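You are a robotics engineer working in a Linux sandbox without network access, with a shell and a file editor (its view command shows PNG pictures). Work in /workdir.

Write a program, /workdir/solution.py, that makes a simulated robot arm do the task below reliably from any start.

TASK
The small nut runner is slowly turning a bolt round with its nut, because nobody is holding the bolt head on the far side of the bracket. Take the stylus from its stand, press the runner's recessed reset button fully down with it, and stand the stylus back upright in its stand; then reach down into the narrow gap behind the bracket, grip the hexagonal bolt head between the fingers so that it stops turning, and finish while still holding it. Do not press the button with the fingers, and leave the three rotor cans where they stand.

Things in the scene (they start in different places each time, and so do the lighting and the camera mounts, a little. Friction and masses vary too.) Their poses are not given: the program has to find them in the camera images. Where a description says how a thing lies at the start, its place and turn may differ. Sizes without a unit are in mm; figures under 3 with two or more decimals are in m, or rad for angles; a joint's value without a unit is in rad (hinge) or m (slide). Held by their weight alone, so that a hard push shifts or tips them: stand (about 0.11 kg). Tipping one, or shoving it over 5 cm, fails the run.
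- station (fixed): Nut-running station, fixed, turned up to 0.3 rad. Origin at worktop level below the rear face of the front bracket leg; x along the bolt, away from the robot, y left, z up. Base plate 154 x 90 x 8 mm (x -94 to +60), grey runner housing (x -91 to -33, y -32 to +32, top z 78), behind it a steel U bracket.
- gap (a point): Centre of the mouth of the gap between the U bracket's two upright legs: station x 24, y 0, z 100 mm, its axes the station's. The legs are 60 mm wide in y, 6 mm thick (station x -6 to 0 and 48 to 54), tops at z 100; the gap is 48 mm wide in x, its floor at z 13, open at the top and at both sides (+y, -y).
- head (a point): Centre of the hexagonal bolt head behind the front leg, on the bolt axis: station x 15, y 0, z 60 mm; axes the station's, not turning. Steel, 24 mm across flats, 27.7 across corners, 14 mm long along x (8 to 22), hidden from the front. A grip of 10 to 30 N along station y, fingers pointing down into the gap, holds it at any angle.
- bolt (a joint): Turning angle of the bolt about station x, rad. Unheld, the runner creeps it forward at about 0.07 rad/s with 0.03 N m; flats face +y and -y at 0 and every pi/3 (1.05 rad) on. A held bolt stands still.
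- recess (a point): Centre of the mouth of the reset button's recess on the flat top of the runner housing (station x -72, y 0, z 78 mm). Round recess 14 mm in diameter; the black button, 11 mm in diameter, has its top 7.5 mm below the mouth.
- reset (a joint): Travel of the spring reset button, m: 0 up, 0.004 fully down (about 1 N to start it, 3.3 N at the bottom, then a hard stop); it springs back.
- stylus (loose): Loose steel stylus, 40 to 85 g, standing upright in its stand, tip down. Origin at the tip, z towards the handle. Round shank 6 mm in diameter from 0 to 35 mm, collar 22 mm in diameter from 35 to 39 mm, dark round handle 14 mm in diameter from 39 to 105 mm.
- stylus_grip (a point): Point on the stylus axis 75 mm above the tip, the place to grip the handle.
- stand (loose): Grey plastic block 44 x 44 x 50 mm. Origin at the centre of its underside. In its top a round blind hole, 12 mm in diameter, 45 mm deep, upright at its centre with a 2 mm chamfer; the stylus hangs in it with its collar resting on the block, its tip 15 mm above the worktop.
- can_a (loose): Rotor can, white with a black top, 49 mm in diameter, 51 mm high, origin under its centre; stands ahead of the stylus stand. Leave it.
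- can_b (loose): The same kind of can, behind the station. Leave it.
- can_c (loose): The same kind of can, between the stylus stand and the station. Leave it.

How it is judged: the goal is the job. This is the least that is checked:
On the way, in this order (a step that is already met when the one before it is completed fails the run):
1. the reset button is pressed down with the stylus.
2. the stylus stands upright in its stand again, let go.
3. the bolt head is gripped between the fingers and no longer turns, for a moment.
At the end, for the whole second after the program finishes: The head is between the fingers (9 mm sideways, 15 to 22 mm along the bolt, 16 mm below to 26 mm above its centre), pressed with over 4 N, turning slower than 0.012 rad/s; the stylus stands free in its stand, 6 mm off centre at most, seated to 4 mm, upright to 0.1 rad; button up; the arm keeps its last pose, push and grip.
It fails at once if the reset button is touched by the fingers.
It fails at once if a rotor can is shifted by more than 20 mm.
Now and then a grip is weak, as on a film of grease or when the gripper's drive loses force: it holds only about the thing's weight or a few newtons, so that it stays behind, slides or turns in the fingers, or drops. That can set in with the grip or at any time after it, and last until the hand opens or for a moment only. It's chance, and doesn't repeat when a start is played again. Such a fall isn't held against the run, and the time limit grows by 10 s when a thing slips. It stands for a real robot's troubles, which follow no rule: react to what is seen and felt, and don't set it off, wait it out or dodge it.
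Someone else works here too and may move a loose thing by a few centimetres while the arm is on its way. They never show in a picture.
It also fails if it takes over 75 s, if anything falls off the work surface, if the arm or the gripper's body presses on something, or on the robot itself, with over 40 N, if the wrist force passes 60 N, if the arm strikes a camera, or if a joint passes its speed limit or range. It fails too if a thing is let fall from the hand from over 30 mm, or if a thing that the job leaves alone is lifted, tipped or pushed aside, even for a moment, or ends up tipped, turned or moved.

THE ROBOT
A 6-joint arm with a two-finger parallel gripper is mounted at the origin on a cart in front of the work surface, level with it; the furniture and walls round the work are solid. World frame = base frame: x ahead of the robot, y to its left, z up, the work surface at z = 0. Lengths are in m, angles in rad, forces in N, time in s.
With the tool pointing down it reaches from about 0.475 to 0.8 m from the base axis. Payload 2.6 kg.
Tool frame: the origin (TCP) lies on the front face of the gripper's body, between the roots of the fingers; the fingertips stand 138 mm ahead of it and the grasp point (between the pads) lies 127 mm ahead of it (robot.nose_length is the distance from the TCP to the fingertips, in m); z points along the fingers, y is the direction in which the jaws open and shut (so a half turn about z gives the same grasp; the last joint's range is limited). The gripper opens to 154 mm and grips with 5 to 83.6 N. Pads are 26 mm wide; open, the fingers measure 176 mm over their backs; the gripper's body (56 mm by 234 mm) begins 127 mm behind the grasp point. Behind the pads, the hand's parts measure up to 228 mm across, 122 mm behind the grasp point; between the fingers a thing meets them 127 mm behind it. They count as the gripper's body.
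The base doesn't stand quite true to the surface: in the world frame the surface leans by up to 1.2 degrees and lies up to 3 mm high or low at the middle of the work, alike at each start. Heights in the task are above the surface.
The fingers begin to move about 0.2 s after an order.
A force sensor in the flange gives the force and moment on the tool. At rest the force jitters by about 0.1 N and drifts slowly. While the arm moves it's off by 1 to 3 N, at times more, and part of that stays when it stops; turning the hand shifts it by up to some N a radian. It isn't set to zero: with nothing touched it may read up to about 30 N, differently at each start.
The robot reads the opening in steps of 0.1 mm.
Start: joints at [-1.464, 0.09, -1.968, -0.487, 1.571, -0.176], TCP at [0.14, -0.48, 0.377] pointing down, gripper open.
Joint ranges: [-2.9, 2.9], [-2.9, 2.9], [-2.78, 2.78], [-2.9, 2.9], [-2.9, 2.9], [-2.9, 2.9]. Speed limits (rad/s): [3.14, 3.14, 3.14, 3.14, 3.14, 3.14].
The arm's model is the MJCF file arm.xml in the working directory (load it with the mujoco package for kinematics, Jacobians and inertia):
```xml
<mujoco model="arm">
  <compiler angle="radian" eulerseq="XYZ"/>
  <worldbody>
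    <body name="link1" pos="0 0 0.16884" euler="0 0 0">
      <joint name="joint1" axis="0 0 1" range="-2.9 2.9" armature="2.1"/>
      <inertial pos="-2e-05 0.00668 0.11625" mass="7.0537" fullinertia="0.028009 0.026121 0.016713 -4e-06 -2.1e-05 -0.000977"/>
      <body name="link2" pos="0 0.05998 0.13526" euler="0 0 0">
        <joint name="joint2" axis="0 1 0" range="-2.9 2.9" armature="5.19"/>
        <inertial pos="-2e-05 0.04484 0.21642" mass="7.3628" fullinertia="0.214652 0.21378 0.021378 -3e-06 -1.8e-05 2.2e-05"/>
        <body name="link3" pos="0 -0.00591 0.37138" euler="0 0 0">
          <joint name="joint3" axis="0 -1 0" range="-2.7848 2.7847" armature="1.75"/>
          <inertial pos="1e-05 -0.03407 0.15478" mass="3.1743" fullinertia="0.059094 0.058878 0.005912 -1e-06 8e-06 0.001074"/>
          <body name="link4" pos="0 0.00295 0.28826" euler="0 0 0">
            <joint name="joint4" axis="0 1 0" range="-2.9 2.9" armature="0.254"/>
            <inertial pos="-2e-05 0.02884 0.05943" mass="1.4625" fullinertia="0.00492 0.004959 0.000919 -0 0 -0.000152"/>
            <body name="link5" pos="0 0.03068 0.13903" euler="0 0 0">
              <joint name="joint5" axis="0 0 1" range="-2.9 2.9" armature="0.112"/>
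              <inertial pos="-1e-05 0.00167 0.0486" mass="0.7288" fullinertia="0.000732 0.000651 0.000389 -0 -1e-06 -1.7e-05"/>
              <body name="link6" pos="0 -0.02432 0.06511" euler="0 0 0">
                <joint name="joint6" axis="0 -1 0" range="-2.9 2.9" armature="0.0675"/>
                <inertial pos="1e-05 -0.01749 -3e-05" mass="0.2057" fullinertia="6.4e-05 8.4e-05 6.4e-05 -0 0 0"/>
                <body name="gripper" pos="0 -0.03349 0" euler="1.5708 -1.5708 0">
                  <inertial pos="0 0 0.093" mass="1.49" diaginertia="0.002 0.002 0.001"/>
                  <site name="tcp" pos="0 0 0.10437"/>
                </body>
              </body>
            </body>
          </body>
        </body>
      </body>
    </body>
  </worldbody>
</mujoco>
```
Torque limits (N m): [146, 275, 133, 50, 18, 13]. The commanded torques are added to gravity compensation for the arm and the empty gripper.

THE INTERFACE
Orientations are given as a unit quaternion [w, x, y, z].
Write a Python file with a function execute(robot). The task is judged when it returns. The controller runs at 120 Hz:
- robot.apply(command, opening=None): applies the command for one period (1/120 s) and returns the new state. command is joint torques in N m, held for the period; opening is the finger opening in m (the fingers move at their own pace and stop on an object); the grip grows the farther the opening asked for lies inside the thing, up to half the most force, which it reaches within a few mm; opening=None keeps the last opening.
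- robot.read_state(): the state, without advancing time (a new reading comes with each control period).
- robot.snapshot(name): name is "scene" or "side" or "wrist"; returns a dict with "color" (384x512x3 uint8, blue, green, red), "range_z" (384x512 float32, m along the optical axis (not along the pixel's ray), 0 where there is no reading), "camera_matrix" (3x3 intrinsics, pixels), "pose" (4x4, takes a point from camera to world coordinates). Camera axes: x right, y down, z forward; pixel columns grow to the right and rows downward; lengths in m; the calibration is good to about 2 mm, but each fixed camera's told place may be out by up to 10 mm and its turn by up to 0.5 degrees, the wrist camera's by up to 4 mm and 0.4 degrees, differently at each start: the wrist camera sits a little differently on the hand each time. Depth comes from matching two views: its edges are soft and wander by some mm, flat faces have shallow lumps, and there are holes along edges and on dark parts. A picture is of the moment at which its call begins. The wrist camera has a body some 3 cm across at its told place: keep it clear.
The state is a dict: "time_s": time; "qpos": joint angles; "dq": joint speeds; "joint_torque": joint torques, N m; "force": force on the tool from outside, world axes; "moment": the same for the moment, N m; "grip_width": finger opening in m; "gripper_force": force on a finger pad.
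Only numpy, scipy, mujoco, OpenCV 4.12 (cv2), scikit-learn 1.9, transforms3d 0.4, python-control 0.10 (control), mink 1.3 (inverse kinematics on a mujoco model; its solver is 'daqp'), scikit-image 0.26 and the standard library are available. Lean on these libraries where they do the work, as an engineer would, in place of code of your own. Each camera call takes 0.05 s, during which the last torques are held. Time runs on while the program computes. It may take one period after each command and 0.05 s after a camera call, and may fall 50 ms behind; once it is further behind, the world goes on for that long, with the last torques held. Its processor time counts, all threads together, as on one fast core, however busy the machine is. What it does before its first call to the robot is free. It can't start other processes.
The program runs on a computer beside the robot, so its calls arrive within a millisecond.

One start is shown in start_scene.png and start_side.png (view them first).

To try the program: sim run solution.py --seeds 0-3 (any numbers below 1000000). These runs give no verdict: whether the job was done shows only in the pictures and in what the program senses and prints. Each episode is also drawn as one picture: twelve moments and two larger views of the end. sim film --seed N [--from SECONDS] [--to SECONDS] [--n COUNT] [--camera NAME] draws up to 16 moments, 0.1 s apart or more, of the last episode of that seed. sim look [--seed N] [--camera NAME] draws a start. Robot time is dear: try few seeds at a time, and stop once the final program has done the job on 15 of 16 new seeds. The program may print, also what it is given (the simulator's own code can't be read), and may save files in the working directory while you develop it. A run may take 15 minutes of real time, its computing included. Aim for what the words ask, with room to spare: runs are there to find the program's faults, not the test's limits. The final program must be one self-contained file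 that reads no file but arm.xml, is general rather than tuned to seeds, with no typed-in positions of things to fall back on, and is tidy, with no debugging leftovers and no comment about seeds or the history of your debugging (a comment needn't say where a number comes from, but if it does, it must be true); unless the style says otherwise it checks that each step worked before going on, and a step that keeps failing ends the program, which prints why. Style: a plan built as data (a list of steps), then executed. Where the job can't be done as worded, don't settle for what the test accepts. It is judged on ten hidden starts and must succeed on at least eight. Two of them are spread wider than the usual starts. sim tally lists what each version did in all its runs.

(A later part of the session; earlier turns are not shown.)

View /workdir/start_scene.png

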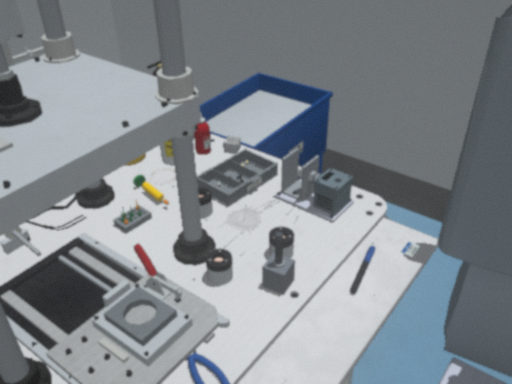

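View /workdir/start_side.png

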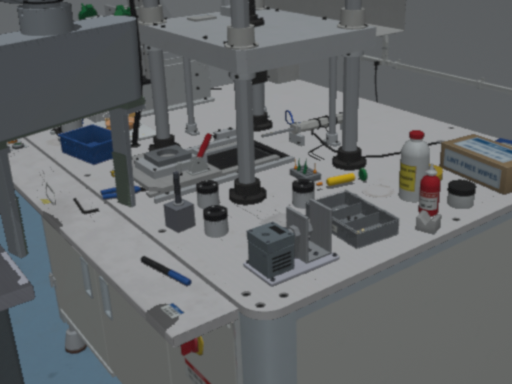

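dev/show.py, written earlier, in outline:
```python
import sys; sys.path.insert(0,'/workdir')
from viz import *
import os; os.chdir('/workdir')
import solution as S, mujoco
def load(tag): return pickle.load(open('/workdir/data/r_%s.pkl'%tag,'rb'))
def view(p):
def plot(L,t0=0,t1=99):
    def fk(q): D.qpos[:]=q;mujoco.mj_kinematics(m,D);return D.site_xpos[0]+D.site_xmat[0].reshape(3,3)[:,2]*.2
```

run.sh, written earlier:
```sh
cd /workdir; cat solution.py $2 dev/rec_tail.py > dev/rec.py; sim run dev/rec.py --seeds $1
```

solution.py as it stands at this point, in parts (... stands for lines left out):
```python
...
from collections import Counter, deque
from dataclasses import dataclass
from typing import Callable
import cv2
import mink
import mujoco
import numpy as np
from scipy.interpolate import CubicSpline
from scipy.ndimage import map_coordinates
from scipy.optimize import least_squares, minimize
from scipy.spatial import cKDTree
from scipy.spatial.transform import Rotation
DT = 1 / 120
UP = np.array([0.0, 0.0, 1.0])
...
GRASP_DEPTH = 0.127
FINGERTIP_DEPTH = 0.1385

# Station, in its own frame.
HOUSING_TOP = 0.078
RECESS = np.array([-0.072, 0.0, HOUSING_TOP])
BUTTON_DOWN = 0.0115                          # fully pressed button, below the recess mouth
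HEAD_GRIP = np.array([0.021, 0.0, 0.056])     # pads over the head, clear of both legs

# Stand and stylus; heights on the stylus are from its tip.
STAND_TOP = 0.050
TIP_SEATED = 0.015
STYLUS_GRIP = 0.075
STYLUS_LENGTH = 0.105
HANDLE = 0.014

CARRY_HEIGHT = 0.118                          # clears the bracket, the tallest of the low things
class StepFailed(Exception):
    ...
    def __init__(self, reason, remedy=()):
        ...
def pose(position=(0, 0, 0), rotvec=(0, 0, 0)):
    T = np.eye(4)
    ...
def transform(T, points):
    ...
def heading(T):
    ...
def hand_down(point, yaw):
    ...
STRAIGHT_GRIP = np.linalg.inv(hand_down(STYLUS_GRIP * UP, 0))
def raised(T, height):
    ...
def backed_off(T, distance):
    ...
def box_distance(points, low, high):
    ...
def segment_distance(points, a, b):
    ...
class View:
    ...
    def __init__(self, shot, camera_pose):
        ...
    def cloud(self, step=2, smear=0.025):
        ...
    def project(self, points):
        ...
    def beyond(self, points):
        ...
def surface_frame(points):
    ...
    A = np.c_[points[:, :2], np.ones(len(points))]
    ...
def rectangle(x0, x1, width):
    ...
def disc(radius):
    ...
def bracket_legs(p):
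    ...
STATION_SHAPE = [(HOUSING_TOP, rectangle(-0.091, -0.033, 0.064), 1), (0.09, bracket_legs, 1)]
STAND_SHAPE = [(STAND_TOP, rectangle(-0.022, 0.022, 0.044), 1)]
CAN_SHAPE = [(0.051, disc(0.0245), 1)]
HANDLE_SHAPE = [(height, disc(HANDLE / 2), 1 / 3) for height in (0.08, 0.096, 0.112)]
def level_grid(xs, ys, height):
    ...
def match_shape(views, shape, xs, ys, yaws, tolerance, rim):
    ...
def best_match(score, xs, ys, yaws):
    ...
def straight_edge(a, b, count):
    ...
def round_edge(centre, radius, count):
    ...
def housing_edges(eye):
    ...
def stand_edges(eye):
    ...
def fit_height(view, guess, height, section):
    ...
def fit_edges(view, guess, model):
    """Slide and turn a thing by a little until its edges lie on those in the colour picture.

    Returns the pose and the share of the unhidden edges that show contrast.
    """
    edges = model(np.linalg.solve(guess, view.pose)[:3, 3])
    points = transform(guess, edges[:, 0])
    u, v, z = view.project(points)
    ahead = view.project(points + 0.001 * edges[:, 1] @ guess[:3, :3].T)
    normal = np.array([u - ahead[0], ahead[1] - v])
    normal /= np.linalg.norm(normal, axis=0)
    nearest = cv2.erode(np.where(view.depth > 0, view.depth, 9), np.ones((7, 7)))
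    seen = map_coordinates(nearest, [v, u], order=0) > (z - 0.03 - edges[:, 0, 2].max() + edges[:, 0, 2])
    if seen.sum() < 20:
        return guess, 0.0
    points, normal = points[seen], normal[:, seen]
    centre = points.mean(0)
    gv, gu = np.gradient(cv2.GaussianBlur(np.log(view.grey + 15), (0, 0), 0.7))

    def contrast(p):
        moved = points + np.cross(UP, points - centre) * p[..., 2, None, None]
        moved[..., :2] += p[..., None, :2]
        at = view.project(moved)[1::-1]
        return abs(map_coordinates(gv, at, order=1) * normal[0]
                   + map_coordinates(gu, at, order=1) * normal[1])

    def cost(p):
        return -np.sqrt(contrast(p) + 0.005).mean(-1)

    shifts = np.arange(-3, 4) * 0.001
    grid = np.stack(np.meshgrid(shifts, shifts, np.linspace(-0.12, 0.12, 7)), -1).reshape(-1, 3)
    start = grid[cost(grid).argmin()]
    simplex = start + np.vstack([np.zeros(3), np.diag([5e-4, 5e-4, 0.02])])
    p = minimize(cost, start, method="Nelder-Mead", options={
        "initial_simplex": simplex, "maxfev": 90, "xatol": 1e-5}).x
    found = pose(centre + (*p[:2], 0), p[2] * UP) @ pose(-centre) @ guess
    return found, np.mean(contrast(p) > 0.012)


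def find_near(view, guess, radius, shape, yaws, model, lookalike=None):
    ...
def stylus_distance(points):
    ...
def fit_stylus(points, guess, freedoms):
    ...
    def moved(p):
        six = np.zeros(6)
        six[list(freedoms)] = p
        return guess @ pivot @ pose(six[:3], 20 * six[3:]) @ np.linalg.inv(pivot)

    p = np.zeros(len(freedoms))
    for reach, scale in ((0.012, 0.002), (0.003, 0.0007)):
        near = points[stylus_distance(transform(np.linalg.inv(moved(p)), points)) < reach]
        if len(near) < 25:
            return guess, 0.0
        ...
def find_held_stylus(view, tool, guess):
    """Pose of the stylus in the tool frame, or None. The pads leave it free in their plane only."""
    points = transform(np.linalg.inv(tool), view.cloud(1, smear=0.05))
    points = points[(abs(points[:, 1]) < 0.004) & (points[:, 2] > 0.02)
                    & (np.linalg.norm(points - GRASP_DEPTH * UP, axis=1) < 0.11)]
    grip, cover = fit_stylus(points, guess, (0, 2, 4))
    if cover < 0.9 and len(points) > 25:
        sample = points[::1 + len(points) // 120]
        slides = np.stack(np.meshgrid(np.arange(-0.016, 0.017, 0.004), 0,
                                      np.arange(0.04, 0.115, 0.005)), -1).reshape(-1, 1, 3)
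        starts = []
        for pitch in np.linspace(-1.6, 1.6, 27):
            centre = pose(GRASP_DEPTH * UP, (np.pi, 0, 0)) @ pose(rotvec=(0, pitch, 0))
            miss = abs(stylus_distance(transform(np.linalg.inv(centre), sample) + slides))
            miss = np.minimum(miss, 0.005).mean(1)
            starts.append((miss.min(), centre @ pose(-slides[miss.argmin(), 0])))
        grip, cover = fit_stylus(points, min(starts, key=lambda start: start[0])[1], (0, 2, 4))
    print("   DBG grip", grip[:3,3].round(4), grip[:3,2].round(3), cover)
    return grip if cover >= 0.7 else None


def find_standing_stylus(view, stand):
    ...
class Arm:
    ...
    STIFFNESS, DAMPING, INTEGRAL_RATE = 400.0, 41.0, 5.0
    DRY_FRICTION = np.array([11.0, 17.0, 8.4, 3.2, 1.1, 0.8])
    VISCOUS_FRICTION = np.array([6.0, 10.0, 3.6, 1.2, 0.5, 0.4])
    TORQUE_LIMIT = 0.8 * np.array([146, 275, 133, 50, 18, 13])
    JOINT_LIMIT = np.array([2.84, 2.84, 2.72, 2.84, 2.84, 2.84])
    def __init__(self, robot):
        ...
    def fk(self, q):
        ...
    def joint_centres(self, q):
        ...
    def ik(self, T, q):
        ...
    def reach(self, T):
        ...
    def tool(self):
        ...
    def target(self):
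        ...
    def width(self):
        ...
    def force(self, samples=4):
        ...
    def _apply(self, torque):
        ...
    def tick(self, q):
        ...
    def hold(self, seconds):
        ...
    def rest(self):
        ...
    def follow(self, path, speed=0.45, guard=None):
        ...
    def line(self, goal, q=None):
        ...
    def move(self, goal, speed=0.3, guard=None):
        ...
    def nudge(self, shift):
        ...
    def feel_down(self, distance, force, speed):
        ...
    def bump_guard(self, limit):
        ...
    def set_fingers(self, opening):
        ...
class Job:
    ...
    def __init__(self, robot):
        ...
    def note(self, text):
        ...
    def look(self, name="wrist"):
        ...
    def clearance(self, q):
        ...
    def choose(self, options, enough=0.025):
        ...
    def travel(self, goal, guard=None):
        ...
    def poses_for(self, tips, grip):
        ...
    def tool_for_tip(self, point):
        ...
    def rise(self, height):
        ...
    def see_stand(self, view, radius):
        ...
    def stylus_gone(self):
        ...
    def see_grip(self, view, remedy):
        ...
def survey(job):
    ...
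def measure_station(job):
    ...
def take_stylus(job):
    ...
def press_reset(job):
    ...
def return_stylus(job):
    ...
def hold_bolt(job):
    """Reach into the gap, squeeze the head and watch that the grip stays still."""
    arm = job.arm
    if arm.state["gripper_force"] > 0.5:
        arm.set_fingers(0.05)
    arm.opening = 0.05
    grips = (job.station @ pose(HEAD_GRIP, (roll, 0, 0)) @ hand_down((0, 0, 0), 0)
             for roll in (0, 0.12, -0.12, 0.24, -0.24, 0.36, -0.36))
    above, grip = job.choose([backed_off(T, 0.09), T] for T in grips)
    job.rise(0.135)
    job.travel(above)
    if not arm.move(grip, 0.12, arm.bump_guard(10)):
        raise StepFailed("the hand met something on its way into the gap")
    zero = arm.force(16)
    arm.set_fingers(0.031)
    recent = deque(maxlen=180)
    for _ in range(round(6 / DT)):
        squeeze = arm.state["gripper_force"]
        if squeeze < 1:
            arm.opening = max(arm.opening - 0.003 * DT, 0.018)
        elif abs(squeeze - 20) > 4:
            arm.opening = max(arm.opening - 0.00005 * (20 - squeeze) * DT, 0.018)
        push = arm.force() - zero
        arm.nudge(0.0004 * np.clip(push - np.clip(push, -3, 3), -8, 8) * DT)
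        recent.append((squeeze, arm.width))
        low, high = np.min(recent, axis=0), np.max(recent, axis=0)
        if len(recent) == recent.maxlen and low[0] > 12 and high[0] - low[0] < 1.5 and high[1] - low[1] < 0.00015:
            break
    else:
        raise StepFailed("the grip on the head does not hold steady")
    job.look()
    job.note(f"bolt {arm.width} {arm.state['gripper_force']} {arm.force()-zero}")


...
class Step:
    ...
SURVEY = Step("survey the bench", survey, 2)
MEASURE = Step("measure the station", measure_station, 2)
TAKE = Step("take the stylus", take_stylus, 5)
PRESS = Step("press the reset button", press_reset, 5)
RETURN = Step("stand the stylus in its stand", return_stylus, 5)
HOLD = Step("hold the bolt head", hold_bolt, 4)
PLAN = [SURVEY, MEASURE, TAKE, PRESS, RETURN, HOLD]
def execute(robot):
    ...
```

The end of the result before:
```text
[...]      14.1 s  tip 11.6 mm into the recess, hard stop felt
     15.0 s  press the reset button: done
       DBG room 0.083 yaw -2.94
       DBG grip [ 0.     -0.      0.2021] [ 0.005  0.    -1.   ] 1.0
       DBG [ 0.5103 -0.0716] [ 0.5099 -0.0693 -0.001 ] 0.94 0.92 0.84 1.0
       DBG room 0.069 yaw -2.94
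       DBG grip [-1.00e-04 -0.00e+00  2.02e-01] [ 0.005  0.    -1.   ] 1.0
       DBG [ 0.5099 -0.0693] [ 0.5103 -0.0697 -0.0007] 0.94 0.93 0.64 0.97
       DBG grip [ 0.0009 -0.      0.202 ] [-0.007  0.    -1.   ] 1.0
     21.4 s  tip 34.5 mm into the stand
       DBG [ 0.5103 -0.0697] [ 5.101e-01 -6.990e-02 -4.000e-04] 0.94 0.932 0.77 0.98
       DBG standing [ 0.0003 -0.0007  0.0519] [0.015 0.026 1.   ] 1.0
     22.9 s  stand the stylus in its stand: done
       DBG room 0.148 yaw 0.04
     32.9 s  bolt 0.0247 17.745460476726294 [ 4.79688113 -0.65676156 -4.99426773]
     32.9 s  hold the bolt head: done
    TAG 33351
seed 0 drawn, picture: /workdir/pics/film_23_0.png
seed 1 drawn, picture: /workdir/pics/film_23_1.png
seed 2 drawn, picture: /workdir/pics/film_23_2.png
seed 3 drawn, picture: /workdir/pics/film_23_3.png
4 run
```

```bash
cd /workdir/dev; python show.py 33351 18 40
```

View /workdir/pics/a.png

View /workdir/pics/film_23_0.png

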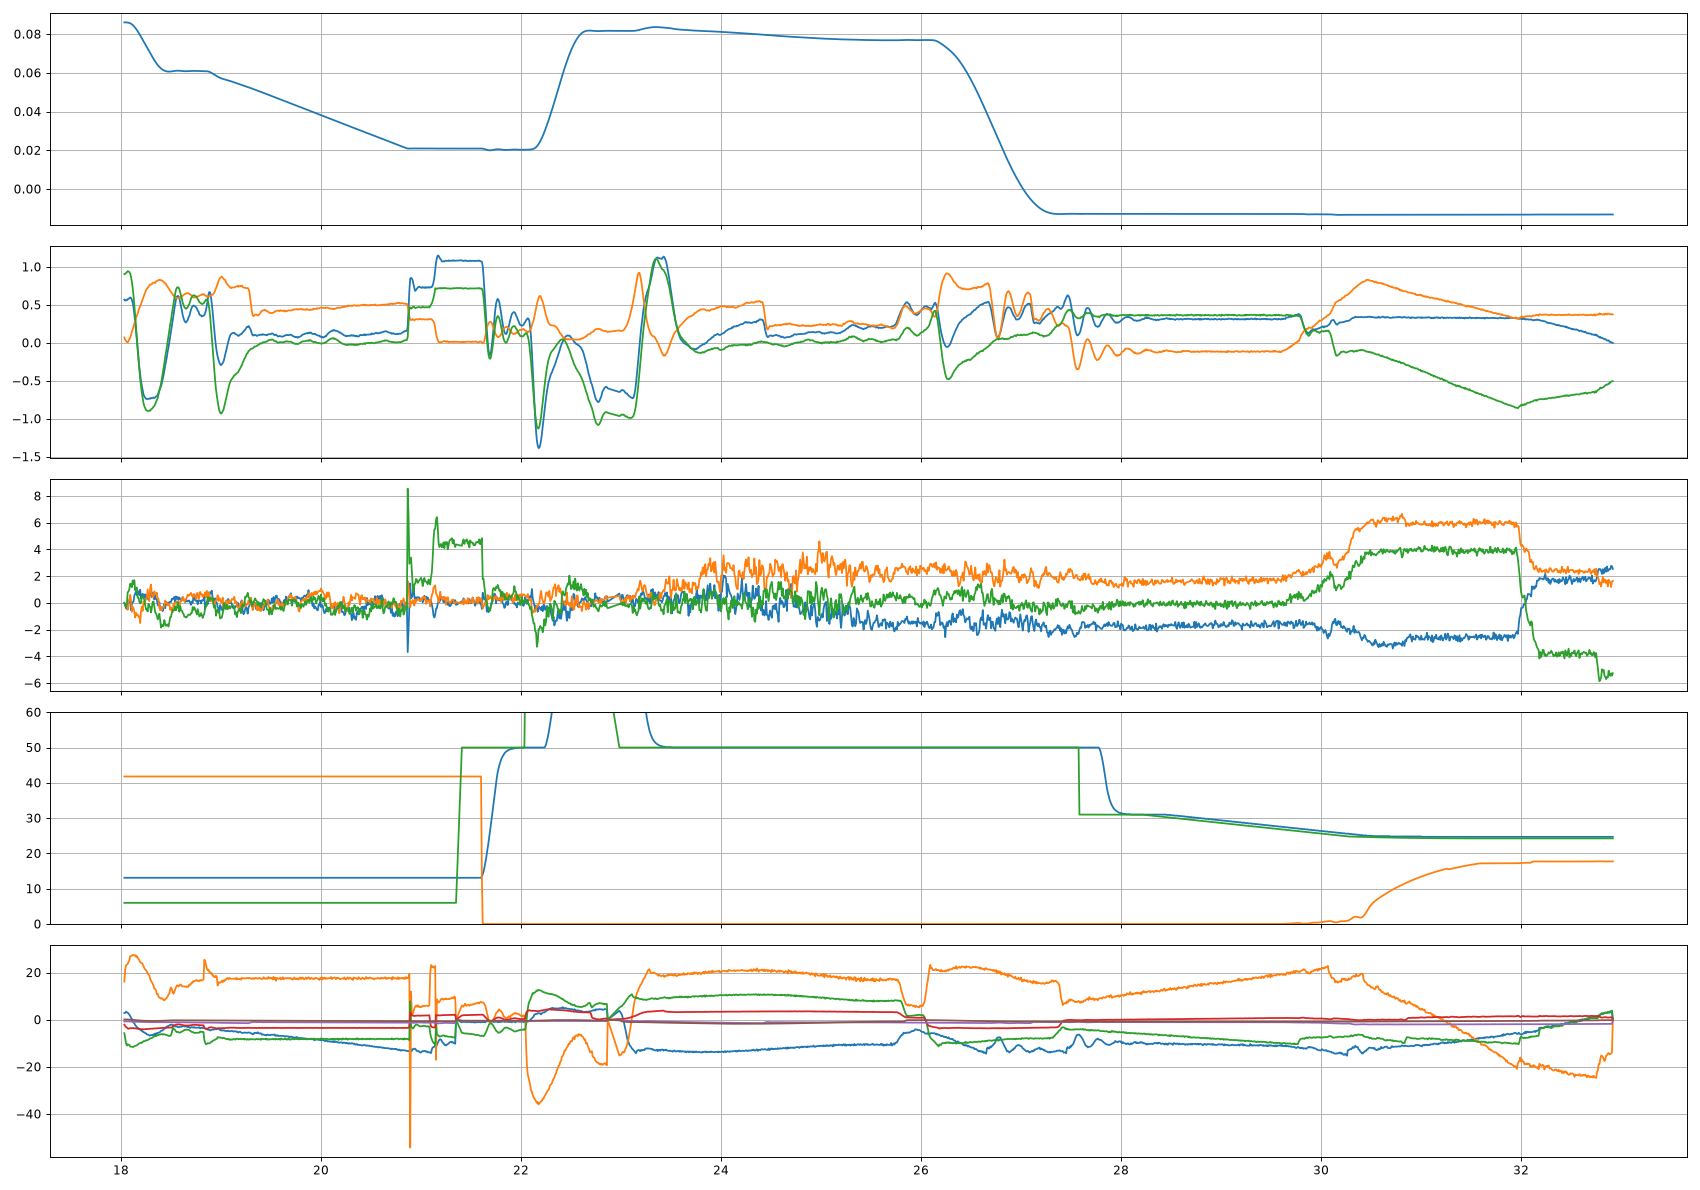

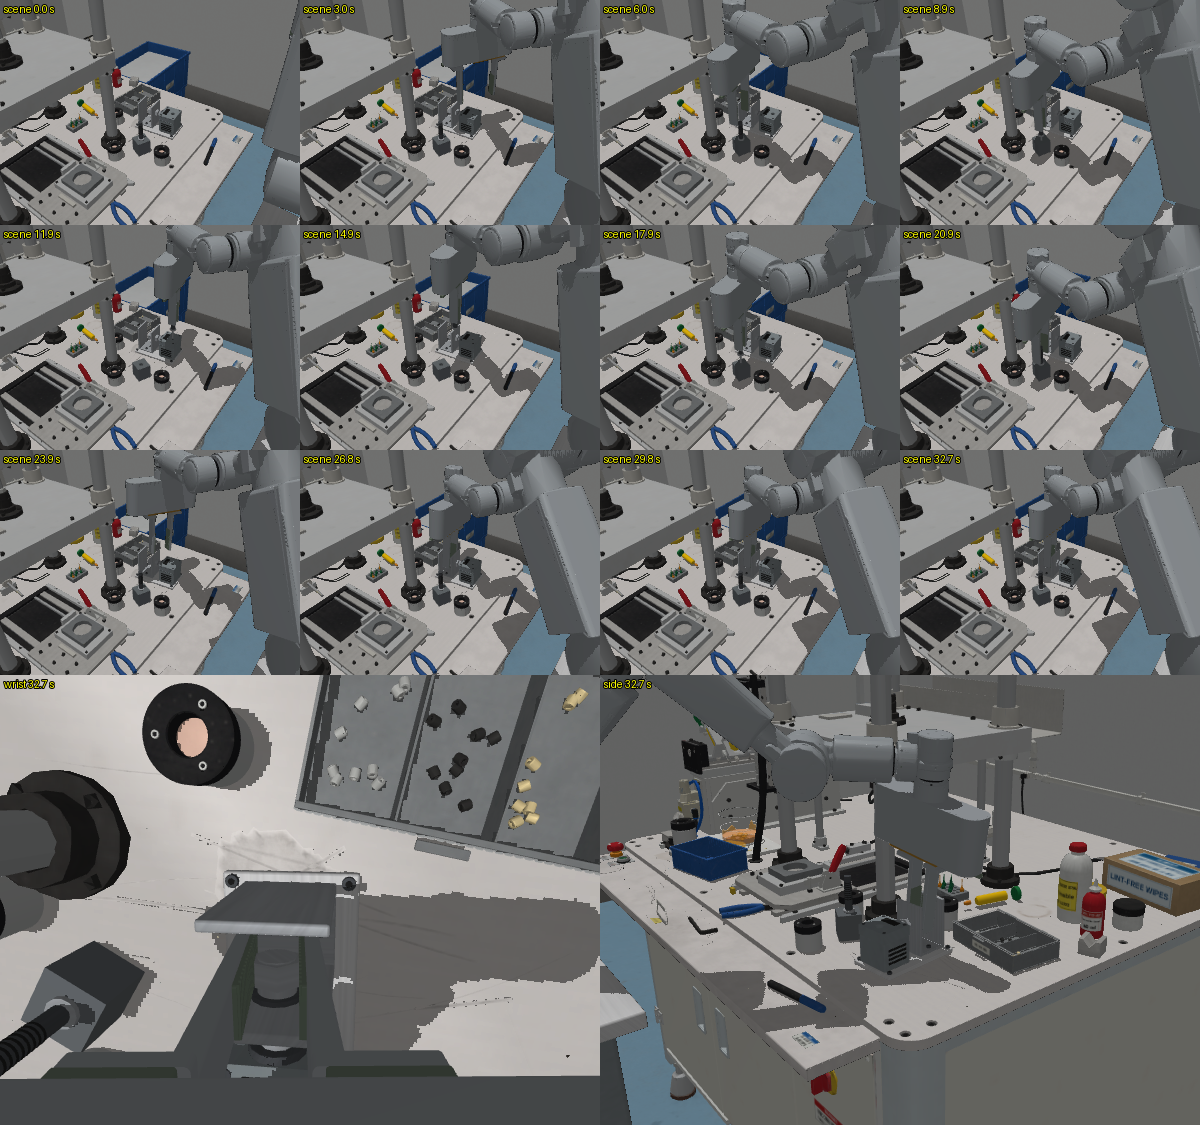

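```bash
cd /workdir; cat > dev/edit2.py <<'E'
s=open('solution.py').read()
def between(a,b,new):
    global s
    i=s.index(a);j=s.index(b,i) if b else len(s);s=s[:i]+new+s[j:]
s=s.replace('''    print("   DBG grip"''','''    turn = Rotation.from_matrix(guess[:3, :3].T @ grip[:3, :3]).as_rotvec()
    if np.linalg.norm(turn) < 0.05:     # within the noise of one picture: average over several
        grip[:3, :3] = (guess @ pose(rotvec=0.3 * turn))[:3, :3]
        grip, cover = fit_stylus(points, grip, (0, 2))
    print("   DBG grip"''')
s=s.replace("return guess, 0.0\n        near = near","return guess.copy(), 0.0\n        near = near")
between("    zero = arm.force(16)\n    arm.set_fingers(0.031)","    job.note(f\"bolt",'''    arm.set_fingers(0.031)
    zero, sideways = arm.force(16), grip[:3, 1]
    recent = deque(maxlen=round(1.5 / DT))
    for _ in range(round(8 / DT)):
        squeeze = arm.state["gripper_force"]
        if squeeze < 1 or abs(squeeze - HEAD_FORCE) > 3:
            rate = 0.003 if squeeze < 1 else 0.00004 * (HEAD_FORCE - squeeze)
            arm.opening = max(arm.opening - rate * DT, 0.02)
        if squeeze < 10:    # yield to the first pad that touches, so that the hand centres itself
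            push = (arm.force() - zero) @ sideways
            arm.nudge(0.0005 * np.clip(push - np.clip(push, -2, 2), -8, 8) * DT * sideways)
        else:
            arm.rest()
        recent.append((squeeze, arm.width))
        low, spread = np.min(recent, axis=0), np.ptp(recent, axis=0)
        if len(recent) == recent.maxlen and low[0] > 15 and spread[0] < 1.5 and spread[1] < 0.00015:
            break
    else:
        raise StepFailed("the grip on the head does not hold steady")
''')
s=s.replace("# Stand and stylus;","HEAD_FORCE = 25.0\n\n# Stand and stylus;").replace("legs\n\nHEAD_FORCE","legs\nHEAD_FORCE")
open('solution.py','w').write(s)
E
python dev/edit2.py; sh dev/run.sh 4-15 > data/log1.txt; grep -v -e DBG -e ': done' -e '^ *\[' -e survey -e printed data/log1.txt; grep room data/log1.txt | sort | head -5
```

```text
seed 4: ran (32.57 s, 0.33 s of it while the program computed)
  peaks (forces smoothed over 0.04 s; joint_speed as a share of its limit): {'wrist_N': 14.57, 'joint_speed': 0.73}
      4.7 s  camera error [-0.0007 -0.0004  0.    ] shift [0.0049 0.0026 0.    ] bench [[1.290e-02 1.200e-03 9.999e-01]
     13.5 s  tip 11.9 mm into the recess, hard stop felt
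     20.2 s  tip 34.9 mm into the stand
     31.3 s  bolt 0.0263 22.65605801017955 [ 1.5918688  -3.0655104  -2.10065018]
    TAG 8fce3
seed 5: ran (36.58 s, 0.38 s of it while the program computed)
  peaks (forces smoothed over 0.04 s; joint_speed as a share of its limit): {'wrist_N': 16.14, 'joint_speed': 0.73}
      4.7 s  camera error [-0.0034 -0.0015  0.    ] shift [-0.006  -0.0046  0.    ] bench [[1.340e-02 1.500e-03 9.999e-01]
     13.5 s  press the reset button: the stylus cannot be made out between the fingers
     17.5 s  tip 11.9 mm into the recess, hard stop felt
     24.1 s  tip 34.9 mm into the stand
     35.3 s  bolt 0.0252 22.736045814308454 [ 0.70584582 -1.20119094 -0.9453385 ]
    TAG 3426b
seed 6: ran (33.94 s, 0.22 s of it while the program computed)
  peaks (forces smoothed over 0.04 s; joint_speed as a share of its limit): {'wrist_N': 15.0, 'joint_speed': 0.73}
      4.7 s  camera error [ 0.0007 -0.0012  0.    ] shift [-0.0097 -0.0098  0.    ] bench [[1.320e-02 1.400e-03 9.999e-01]
     14.3 s  tip 11.2 mm into the recess, hard stop felt
     21.4 s  tip 34.3 mm into the stand
     32.6 s  bolt 0.025900000000000003 22.72004322730936 [-0.17270988 -0.1182386  -0.06103003]
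    TAG 627b4
seed 7: ran (34.27 s, 0.23 s of it while the program computed)
  peaks (forces smoothed over 0.04 s; joint_speed as a share of its limit): {'wrist_N': 16.27, 'joint_speed': 0.73}
      4.4 s  camera error [0.0004 0.0004 0.    ] shift [ 0.0079 -0.0078  0.    ] bench [[ 0.0014 -0.0022  1.    ]
     13.9 s  tip 11.8 mm into the recess, hard stop felt
     21.2 s  tip 35.4 mm into the stand
     33.0 s  bolt 0.026600000000000002 22.720760439069636 [ 2.03585329 -2.1049572   0.52352126]
    TAG 6ff16
seed 8: ran (34.3 s, 0.23 s of it while the program computed)
  peaks (forces smoothed over 0.04 s; joint_speed as a share of its limit): {'wrist_N': 17.66, 'joint_speed': 0.73}
      4.6 s  camera error [0.0007 0.0004 0.    ] shift [-0.0038  0.0055  0.    ] bench [[1.410e-02 1.200e-03 9.999e-01]
     13.8 s  tip 11.9 mm into the recess, hard stop felt
     20.9 s  tip 35.1 mm into the stand
     33.0 s  bolt 0.026500000000000003 22.707185389788265 [0.71166238 2.39071671 3.49329157]
    TAG 13a65
seed 9: ran (33.13 s, 0.28 s of it while the program computed)
  peaks (forces smoothed over 0.04 s; joint_speed as a share of its limit): {'wrist_N': 16.74, 'joint_speed': 0.73}
      4.9 s  camera error [-0.0012 -0.0022  0.    ] shift [ 0.0053 -0.0068  0.    ] bench [[1.390e-02 2.100e-03 9.999e-01]
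     13.5 s  tip 12.2 mm into the recess, hard stop felt
     19.9 s  tip 35.5 mm into the stand
     31.8 s  bolt 0.0241 22.909323312342167 [-0.3121672   1.90750658  2.93695319]
    TAG e05f6
seed 10: ran (32.79 s, 0.29 s of it while the program computed)
  peaks (forces smoothed over 0.04 s; joint_speed as a share of its limit): {'wrist_N': 14.78, 'joint_speed': 0.73}
      4.7 s  camera error [0.0021 0.0025 0.    ] shift [ 0.0019 -0.0064  0.    ] bench [[1.280e-02 1.700e-03 9.999e-01]
     13.7 s  tip 11.5 mm into the recess, hard stop felt
     20.6 s  tip 34.6 mm into the stand
     31.5 s  bolt 0.026500000000000003 22.713128349278122 [ 0.79162771 -0.71993073 -0.74142722]
    TAG 659d1
seed 11: ran (33.54 s, 0.25 s of it while the program computed)
  peaks (forces smoothed over 0.04 s; joint_speed as a share of its limit): {'wrist_N': 13.88, 'joint_speed': 0.73}
      4.7 s  camera error [ 0.0032 -0.0024  0.    ] shift [ 0.0007 -0.0002  0.    ] bench [[1.400e-02 1.600e-03 9.999e-01]
     13.6 s  tip 11.6 mm into the recess, hard stop felt
     20.2 s  tip 34.6 mm into the stand
     32.2 s  bolt 0.0244 22.815833712229505 [ 3.02177174 -2.9167222  -2.154058  ]
    TAG 6f84a
seed 12: ran (32.89 s, 0.33 s of it while the program computed)
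  peaks (forces smoothed over 0.04 s; joint_speed as a share of its limit): {'wrist_N': 16.7, 'joint_speed': 0.73}
      5.0 s  camera error [-0.0013  0.0004  0.    ] shift [ 0.0039 -0.0014 -0.    ] bench [[1.300e-02 1.700e-03 9.999e-01]
     13.5 s  tip 11.9 mm into the recess, hard stop felt
     19.9 s  tip 34.7 mm into the stand
     31.6 s  bolt 0.0256 22.712419786948885 [0.41658588 1.58536547 2.06544666]
    TAG c1b71
seed 13: ran (32.84 s, 0.24 s of it while the program computed)
  peaks (forces smoothed over 0.04 s; joint_speed as a share of its limit): {'wrist_N': 15.91, 'joint_speed': 0.73}
      4.8 s  camera error [-0.0011 -0.0028  0.    ] shift [0.006  0.0025 0.    ] bench [[1.340e-02 2.000e-03 9.999e-01]
     13.8 s  tip 12.2 mm into the recess, hard stop felt
     20.5 s  tip 35.2 mm into the stand
     31.5 s  bolt 0.0264 22.707646691123955 [ 0.56980832 -0.92416737 -0.52598542]
    TAG df530
seed 14: ran (34.62 s, 0.39 s of it while the program computed)
  peaks (forces smoothed over 0.04 s; joint_speed as a share of its limit): {'wrist_N': 16.92, 'joint_speed': 0.73}
      4.9 s  camera error [ 0.0012 -0.0009  0.    ] shift [ 0.0019 -0.0083  0.    ] bench [[1.330e-02 2.000e-03 9.999e-01]
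     13.7 s  tip 11.8 mm into the recess, hard stop felt
     20.4 s  tip 34.8 mm into the stand
     33.3 s  bolt 0.026500000000000003 22.709653436154902 [-0.28397939  2.09321214  4.11934435]
    TAG 4f16e
seed 15: ran (33.5 s, 0.25 s of it while the program computed)
  peaks (forces smoothed over 0.04 s; joint_speed as a share of its limit): {'wrist_N': 15.56, 'joint_speed': 0.73}
      4.5 s  camera error [0.0001 0.0038 0.    ] shift [ 0.0041 -0.0018  0.    ] bench [[1.220e-02 4.000e-04 9.999e-01]
     13.9 s  tip 11.9 mm into the recess, hard stop felt
     21.1 s  tip 34.8 mm into the stand
     32.2 s  bolt 0.0261 22.722321666951757 [ 1.38978701 -3.27133374 -2.1872322 ]
    TAG 9121d
seed 4 drawn, picture: /workdir/pics/film_35_4.png
seed 5 drawn, picture: /workdir/pics/film_35_5.png
seed 6 drawn, picture: /workdir/pics/film_35_6.png
seed 7 drawn, picture: /workdir/pics/film_35_7.png
seed 8 drawn, picture: /workdir/pics/film_35_8.png
seed 9 drawn, picture: /workdir/pics/film_35_9.png
seed 10 drawn, picture: /workdir/pics/film_35_10.png
seed 11 drawn, picture: /workdir/pics/film_35_11.png
seed 12 drawn, picture: /workdir/pics/film_35_12.png
seed 13 drawn, picture: /workdir/pics/film_35_13.png
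seed 14 drawn, picture: /workdir/pics/film_35_14.png
seed 15 drawn, picture: /workdir/pics/film_35_15.png
12 run
       DBG room 0.025 yaw -0.06
       DBG room 0.032 yaw -2.94
       DBG room 0.034 yaw -2.94
       DBG room 0.034 yaw 0.21
       DBG room 0.035 yaw -2.94
```

```bash
cd /workdir/dev; sed -n '/^seed 5:/,/TAG/p;/^seed 7:/,/measure the/p' ../data/log1.txt | head -60; cat > v8.py <<'E'
from show import *
np.set_printoptions(precision=4,suppress=True,linewidth=200)
for f in sorted(glob.glob('data/r_*.pkl')):
    L,P,O=pickle.load(open(f,'rb'));m=(L[:,24]<.007)&(L[:,22]<.0135);m=m&np.roll(m,10)
    st=np.array([p['stand'][:2,3] for p in P if p['stand'] is not None]);g=np.array([p['grip'][:3,3] for p in P if p['grip'] is not None])
    print(f[-9:-4],L[m,23].min().round(1),np.ptp(st[2:],axis=0),np.ptp(g,axis=0),P[-1]['bench'][:3,2], P[-1]['station'][:3,3])
L,P,O=load('6ff16');fig,ax=plt.subplots(2,3,figsize=(21,14))
for a,i in zip(ax[0],(3,4,5)):
    v=S.View(P[i]['shot'],P[i]['shot']['pose']);X=v.cloud();a.scatter(X[:,0],X[:,1],c=X[:,2],vmin=-.01,vmax=.012,cmap='turbo',s=5);a.set_xlim(.2,.9);a.set_ylim(-.6,.1)
L,P,O=load('3426b')
for i,p in enumerate(P):
    if 13<p['state']['time_s']<13.6:
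        v=view(p);X=S.transform(np.linalg.inv(p['tool']),v.cloud(1,.05));m=(abs(X[:,1])<.004)&(X[:,2]>.06)&(X[:,2]<.22)
        ax[1,0].scatter(X[m,0],-X[m,2],s=5);ax[1,0].set_aspect('equal');ax[1,1].imshow(v.depth[190:320,200:280],vmin=.17,vmax=.31,cmap='turbo');ax[1,2].imshow(v.grey[190:320,200:280])
plt.tight_layout();plt.savefig('pics/a.png',dpi=80)
E
python v8.py
```

View /workdir/pics/a.png

```text
seed 5: ran (36.58 s, 0.38 s of it while the program computed)
  peaks (forces smoothed over 0.04 s; joint_speed as a share of its limit): {'wrist_N': 16.14, 'joint_speed': 0.73}
  printed:
      0.1 s  survey [ 0.572 -0.324] 0.66 [ 0.508 -0.156] 0.59 2564
      0.1 s  survey the bench: done
       DBG room 0.124 yaw 0.00
       DBG room 0.142 yaw -2.94
       DBG [ 0.57  -0.328] [ 5.697e-01 -3.298e-01  2.000e-04] -0.1 -0.127 0.63 1.0
       DBG [ 0.562 -0.328] [ 5.623e-01 -3.279e-01  1.000e-04] -0.1 -0.133 0.65 0.98
      4.7 s  camera error [-0.0034 -0.0015  0.    ] shift [-0.006  -0.0046  0.    ] bench [[1.340e-02 1.500e-03 9.999e-01]
     [1.000e-04 0.000e+00 8.400e-03]]
      4.7 s  measure the station: done
       DBG room 0.090 yaw -2.94
       DBG [ 0.508  -0.1626] [ 5.079e-01 -1.629e-01  1.000e-04] 0.94 0.996 0.77 1.0
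       DBG standing [-0.0004 -0.0003  0.0516] [0.014 0.017 1.   ] 1.0
       DBG room 0.077 yaw -2.94
       DBG standing [ 0.0002 -0.0001  0.0516] [ 0.002 -0.003  1.   ] 1.0
       DBG grip [ 0.0007 -0.      0.2023] [-0.005  0.    -1.   ] 1.0
      9.5 s  take the stylus: done
       DBG room 0.141 yaw -2.94
       DBG grip [ 0.0004 -0.      0.2023] [-0.004  0.    -1.   ] 1.0
       DBG grip [ 0.0006 -0.      0.2023] [-0.005  0.    -1.   ] 1.0
       DBG grip [0.0203 0.     0.2003] [-0.209 -0.    -0.978] 0.5
     13.5 s  press the reset button: the stylus cannot be made out between the fingers
       DBG room 0.141 yaw -2.94
       DBG grip [ 0.0007 -0.      0.2023] [-0.006  0.    -1.   ] 1.0
       DBG grip [ 0.0006 -0.      0.2025] [-0.005  0.    -1.   ] 1.0
       DBG grip [ 0.0006 -0.      0.2024] [-0.007  0.    -1.   ] 1.0
     17.5 s  tip 11.9 mm into the recess, hard stop felt
     18.3 s  press the reset button: done
       DBG room 0.100 yaw -2.94
       DBG grip [ 0.0016 -0.      0.2023] [-0.013  0.    -1.   ] 1.0
       DBG [ 0.5059 -0.1649] [ 5.075e-01 -1.623e-01 -2.000e-04] 0.94 0.981 0.83 1.0
       DBG room 0.080 yaw -2.94
       DBG grip [ 0.0012 -0.      0.2024] [-0.012  0.    -1.   ] 1.0
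       DBG [ 0.5055 -0.1643] [ 5.081e-01 -1.627e-01 -2.000e-04] 0.94 1.005 0.64 0.98
       DBG grip [ 0.0012 -0.      0.2023] [-0.013  0.    -1.   ] 1.0
     24.1 s  tip 34.9 mm into the stand
       DBG [ 0.5081 -0.1627] [ 5.080e-01 -1.627e-01  1.000e-04] 0.94 0.995 0.76 0.99
       DBG standing [ 0.0012 -0.0005  0.0516] [0.003 0.01  1.   ] 1.0
     25.6 s  stand the stylus in its stand: done
       DBG room 0.078 yaw -0.13
     35.3 s  bolt 0.0252 22.736045814308454 [ 0.70584582 -1.20119094 -0.9453385 ]
     35.3 s  hold the bolt head: done
    TAG 3426b
seed 7: ran (34.27 s, 0.23 s of it while the program computed)
  peaks (forces smoothed over 0.04 s; joint_speed as a share of its limit): {'wrist_N': 16.27, 'joint_speed': 0.73}
  printed:
      0.1 s  survey [ 0.544 -0.4  ] 0.57 [ 0.476 -0.124] 0.54 2524
      0.1 s  survey the bench: done
       DBG room 0.218 yaw 0.00
       DBG room 0.231 yaw -2.94
       DBG [ 0.55  -0.408] [ 5.505e-01 -4.080e-01  1.000e-04] 0.2 0.211 0.65 0.99
       DBG [ 0.552 -0.408] [ 0.5535 -0.4075  0.0026] 0.2 0.215 0.61 1.0
      4.4 s  camera error [0.0004 0.0004 0.    ] shift [ 0.0079 -0.0078  0.    ] bench [[ 0.0014 -0.0022  1.    ]
     [ 0.     -0.      0.0073]]
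      4.4 s  measure the station: done
13a65 41.8 [0.0069 0.0025] [0.0009 0.     0.0003] [0.0141 0.0012 0.9999] [ 0.5602 -0.3785  0.    ]
33351 41.8 [0.0022 0.0038] [0.0012 0.     0.0001] [0.012  0.001  0.9999] [ 0.5441 -0.3941  0.    ]
3426b 41.8 [0.0061 0.0024] [0.0016 0.     0.0005] [0.0134 0.0015 0.9999] [ 0.566  -0.3286  0.    ]
4f16e 41.8 [0.0026 0.0017] [0.001  0.     0.0002] [0.0133 0.002  0.9999] [ 0.5899 -0.2643  0.    ]
5ee95 41.8 [0.0016 0.0019] [0.0017 0.     0.0004] [0.013  0.0016 0.9999] [ 0.5615 -0.2991  0.    ]
627b4 23.4 [0.0041 0.0047] [0.0012 0.     0.0039] [0.0132 0.0014 0.9999] [ 0.5583 -0.2898  0.    ]
659d1 41.8 [0.0008 0.0005] [0.0005 0.     0.0003] [0.0128 0.0017 0.9999] [ 0.5499 -0.3064  0.    ]
6f84a 41.8 [0.0006 0.0005] [0.0021 0.     0.0002] [0.014  0.0016 0.9999] [ 0.5367 -0.2562  0.    ]
6ff16 41.8 [0.0021 0.0003] [0.0013 0.     0.0002] [ 0.0014 -0.0022  1.    ] [ 0.5519 -0.4078  0.    ]
8d6aa 41.8 [0.0011 0.004 ] [0.0024 0.     0.0005] [0.0136 0.0017 0.9999] [ 0.5785 -0.3563  0.    ]
8fce3 41.8 [0.0038 0.0031] [0.0012 0.     0.0002] [0.0129 0.0012 0.9999] [ 0.5449 -0.3174  0.    ]
9121d 41.8 [0.0013 0.0028] [0.0007 0.     0.0003] [0.0122 0.0004 0.9999] [ 0.5401 -0.3698  0.    ]
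c1b71 41.8 [0.0024 0.0003] [0.0008 0.     0.0001] [0.013  0.0017 0.9999] [ 0.5999 -0.2454 -0.    ]
df530 41.8 [0.0008 0.0026] [0.0015 0.     0.0003] [0.0134 0.002  0.9999] [ 0.586  -0.2975  0.    ]
e05f6 41.8 [0.0005 0.0023] [0.0006 0.     0.0006] [0.0139 0.0021 0.9999] [ 0.5813 -0.2268  0.    ]
f2906 41.8 [0.0017 0.0011] [0.0018 0.     0.0004] [0.0129 0.0016 0.9999] [ 0.5889 -0.261  -0.    ]
```

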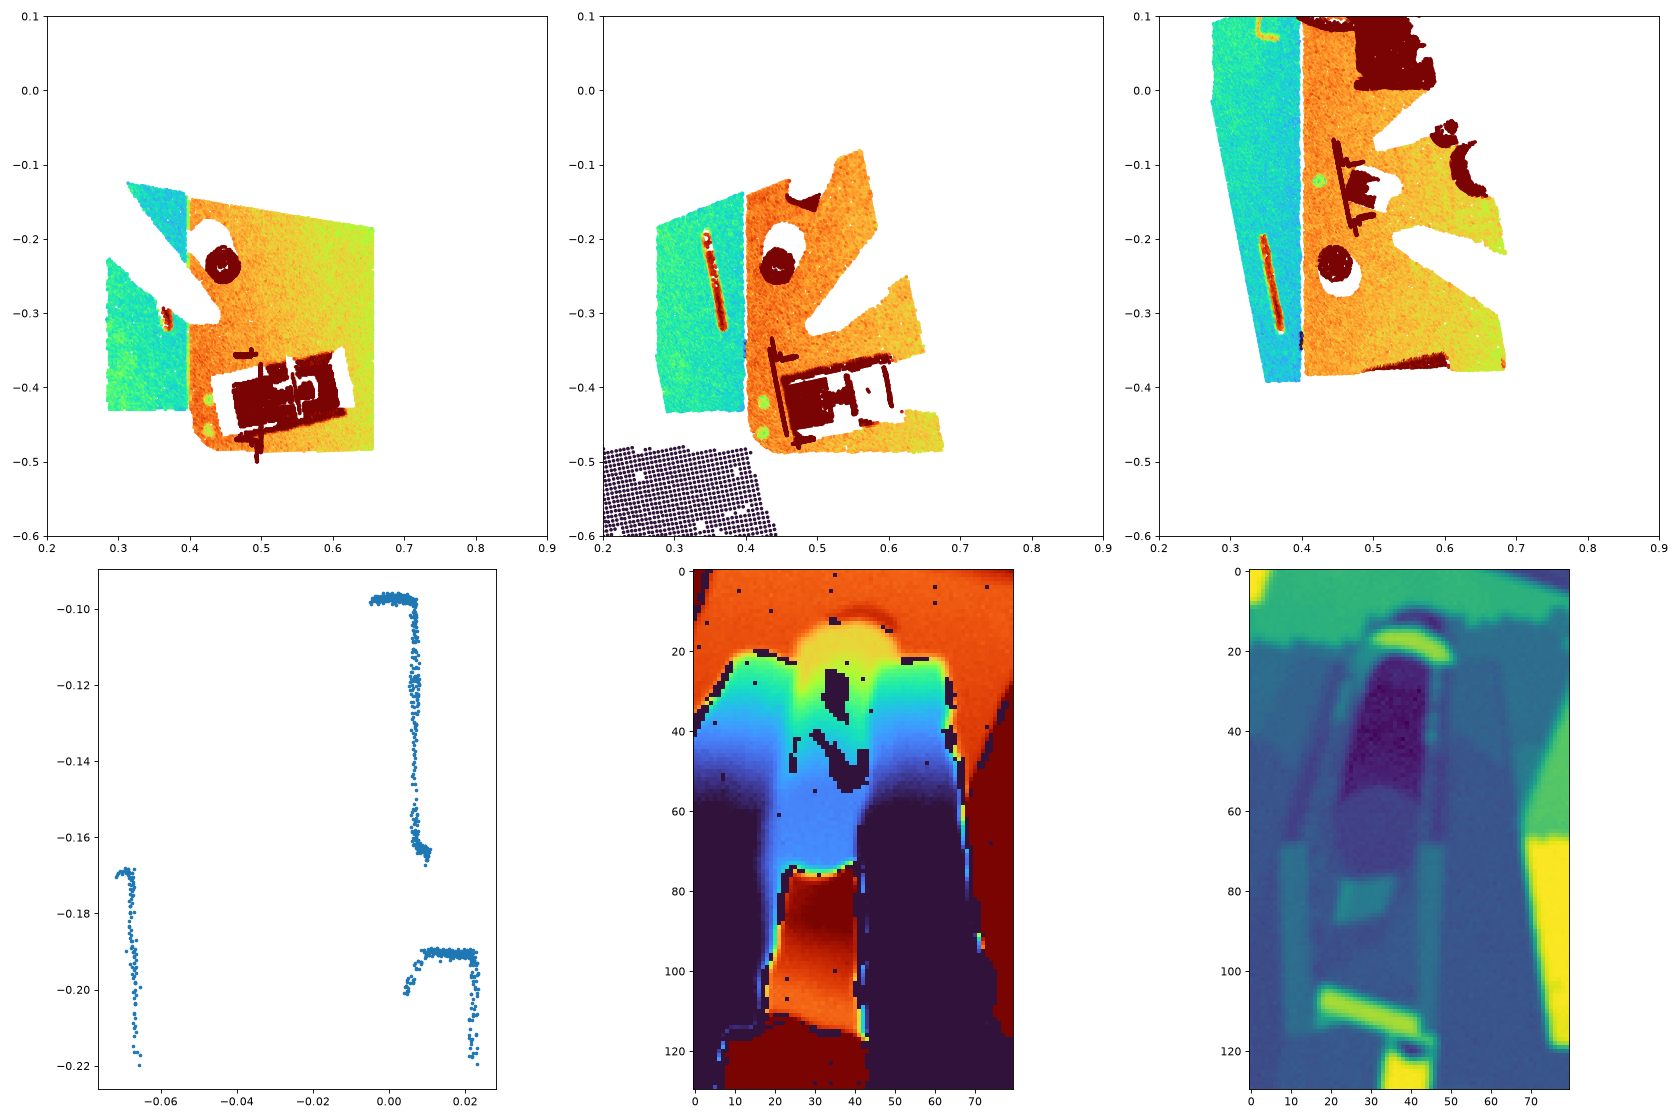

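```bash
cd /workdir/dev; sed -n '/^seed 6:/,/TAG/p' ../data/log1.txt | grep -v room; python show.py 627b4 7 23
```

View /workdir/pics/a.png

```text
seed 6: ran (33.94 s, 0.22 s of it while the program computed)
  peaks (forces smoothed over 0.04 s; joint_speed as a share of its limit): {'wrist_N': 15.0, 'joint_speed': 0.73}
  printed:
      0.1 s  survey [ 0.568 -0.28 ] 0.79 [ 0.472 -0.04 ] 0.60 2502
      0.1 s  survey the bench: done
       DBG [ 0.558 -0.292] [ 0.5577 -0.291   0.0006] -0.1 -0.078 0.62 0.99
       DBG [ 0.558 -0.29 ] [ 0.5589 -0.2884  0.0007] -0.1 -0.076 0.72 1.0
      4.7 s  camera error [ 0.0007 -0.0012  0.    ] shift [-0.0097 -0.0098  0.    ] bench [[1.320e-02 1.400e-03 9.999e-01]
     [2.000e-04 0.000e+00 1.140e-02]]
      4.7 s  measure the station: done
       DBG [ 0.4643 -0.0458] [ 4.66e-01 -4.53e-02 -1.00e-04] 0.0 0.122 0.76 1.0
       DBG standing [0.0002 0.0006 0.0517] [-0.002 -0.031  1.   ] 1.0
       DBG standing [-0.0004  0.0001  0.0523] [ 0.006 -0.018  1.   ] 1.0
       DBG grip [ 0.0005 -0.      0.2016] [-0.002  0.    -1.   ] 1.0
      9.7 s  take the stylus: done
       DBG grip [ 0.0004 -0.      0.2016] [ 0.  0. -1.] 1.0
       DBG grip [ 0.001  -0.      0.2016] [-0.004  0.    -1.   ] 1.0
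       DBG grip [ 0.001  -0.      0.1981] [-0.007  0.    -1.   ] 1.0
     14.3 s  tip 11.2 mm into the recess, hard stop felt
     15.2 s  press the reset button: done
       DBG grip [ 0.0012 -0.      0.1983] [-0.008  0.    -1.   ] 1.0
       DBG [ 0.466  -0.0453] [ 0.466  -0.045  -0.0008] 0.16 0.134 0.86 1.0
       DBG grip [ 0.0012 -0.      0.1982] [-0.008  0.    -1.   ] 1.0
       DBG [ 0.464 -0.045] [ 0.4664 -0.0454 -0.0006] 0.0 0.129 0.65 1.0
       DBG grip [ 0.0013 -0.      0.1983] [-0.012  0.    -1.   ] 1.0
     21.4 s  tip 34.3 mm into the stand
       DBG [ 0.4644 -0.0454] [ 4.664e-01 -4.530e-02 -2.000e-04] 0.0 0.116 0.78 1.0
       DBG standing [ 0.0016 -0.0009  0.0518] [-0.015 -0.011  1.   ] 1.0
     22.9 s  stand the stylus in its stand: done
     32.6 s  bolt 0.025900000000000003 22.72004322730936 [-0.17270988 -0.1182386  -0.06103003]
     32.6 s  hold the bolt head: done
    TAG 627b4
```

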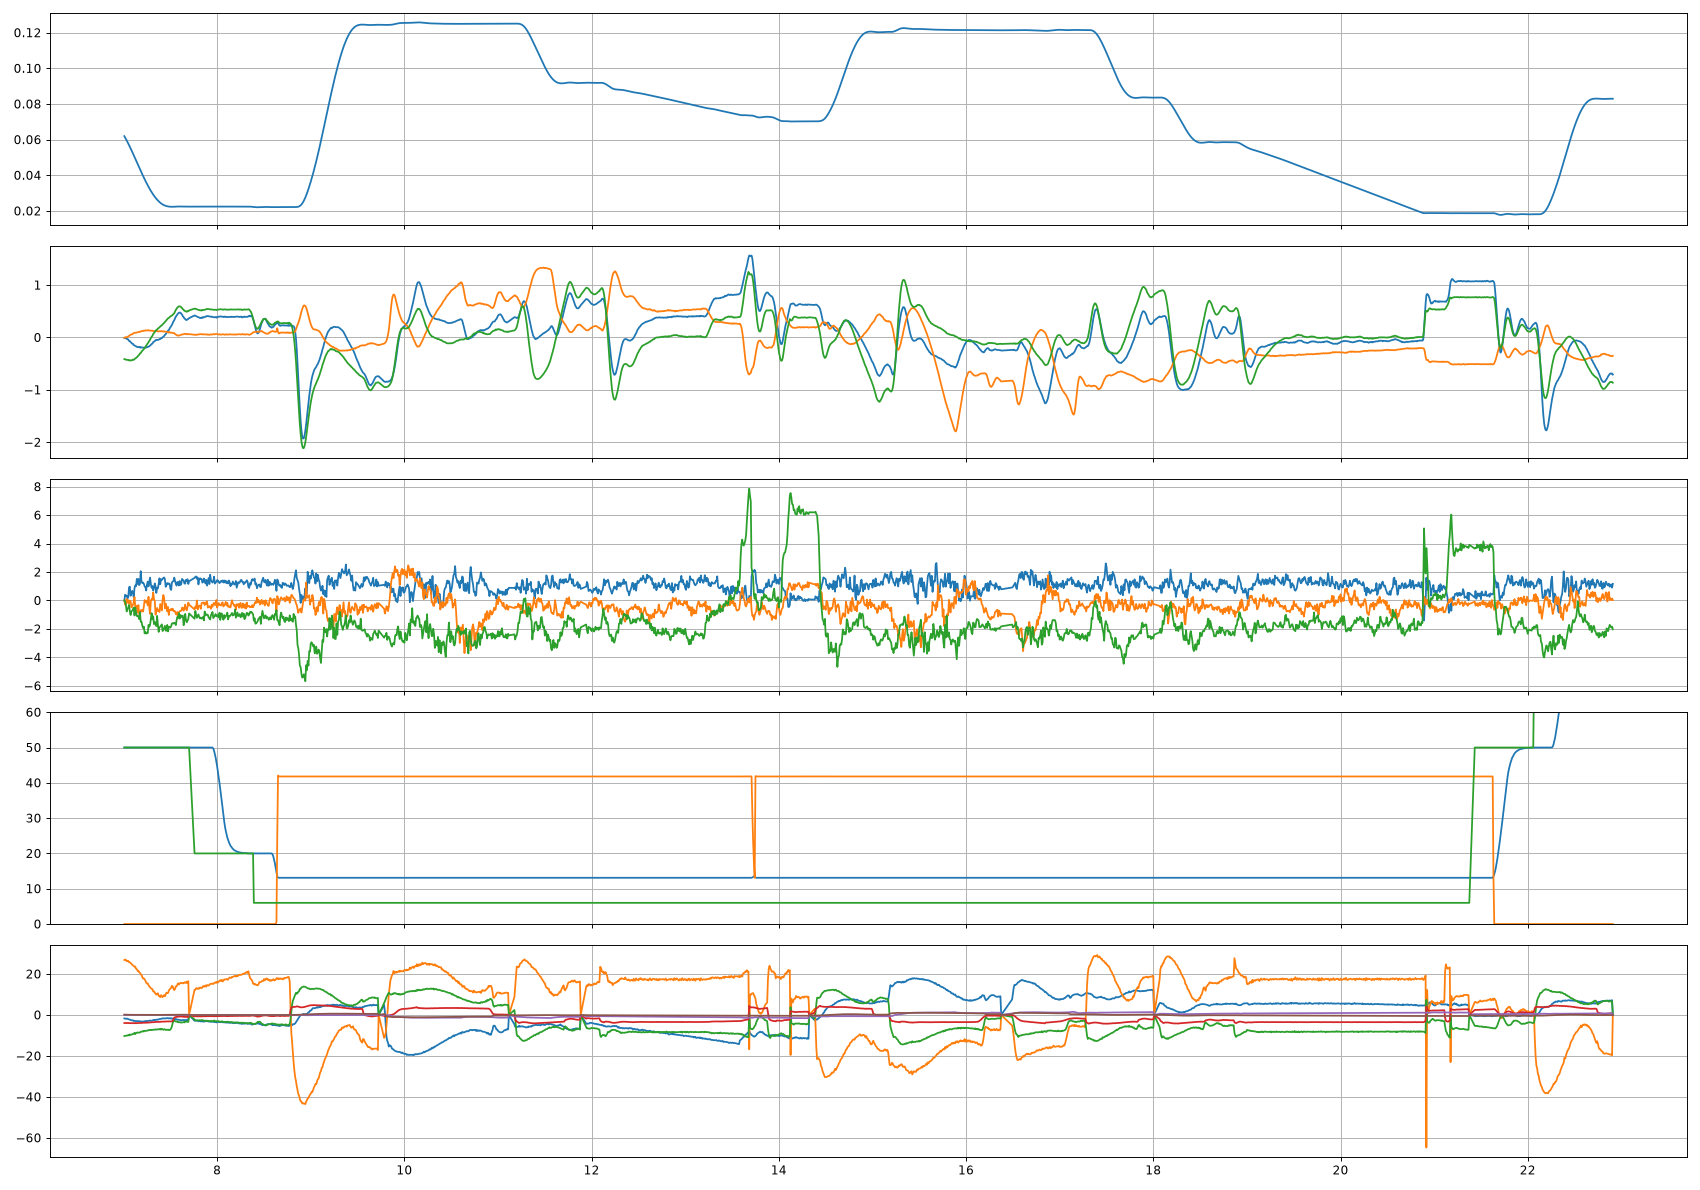

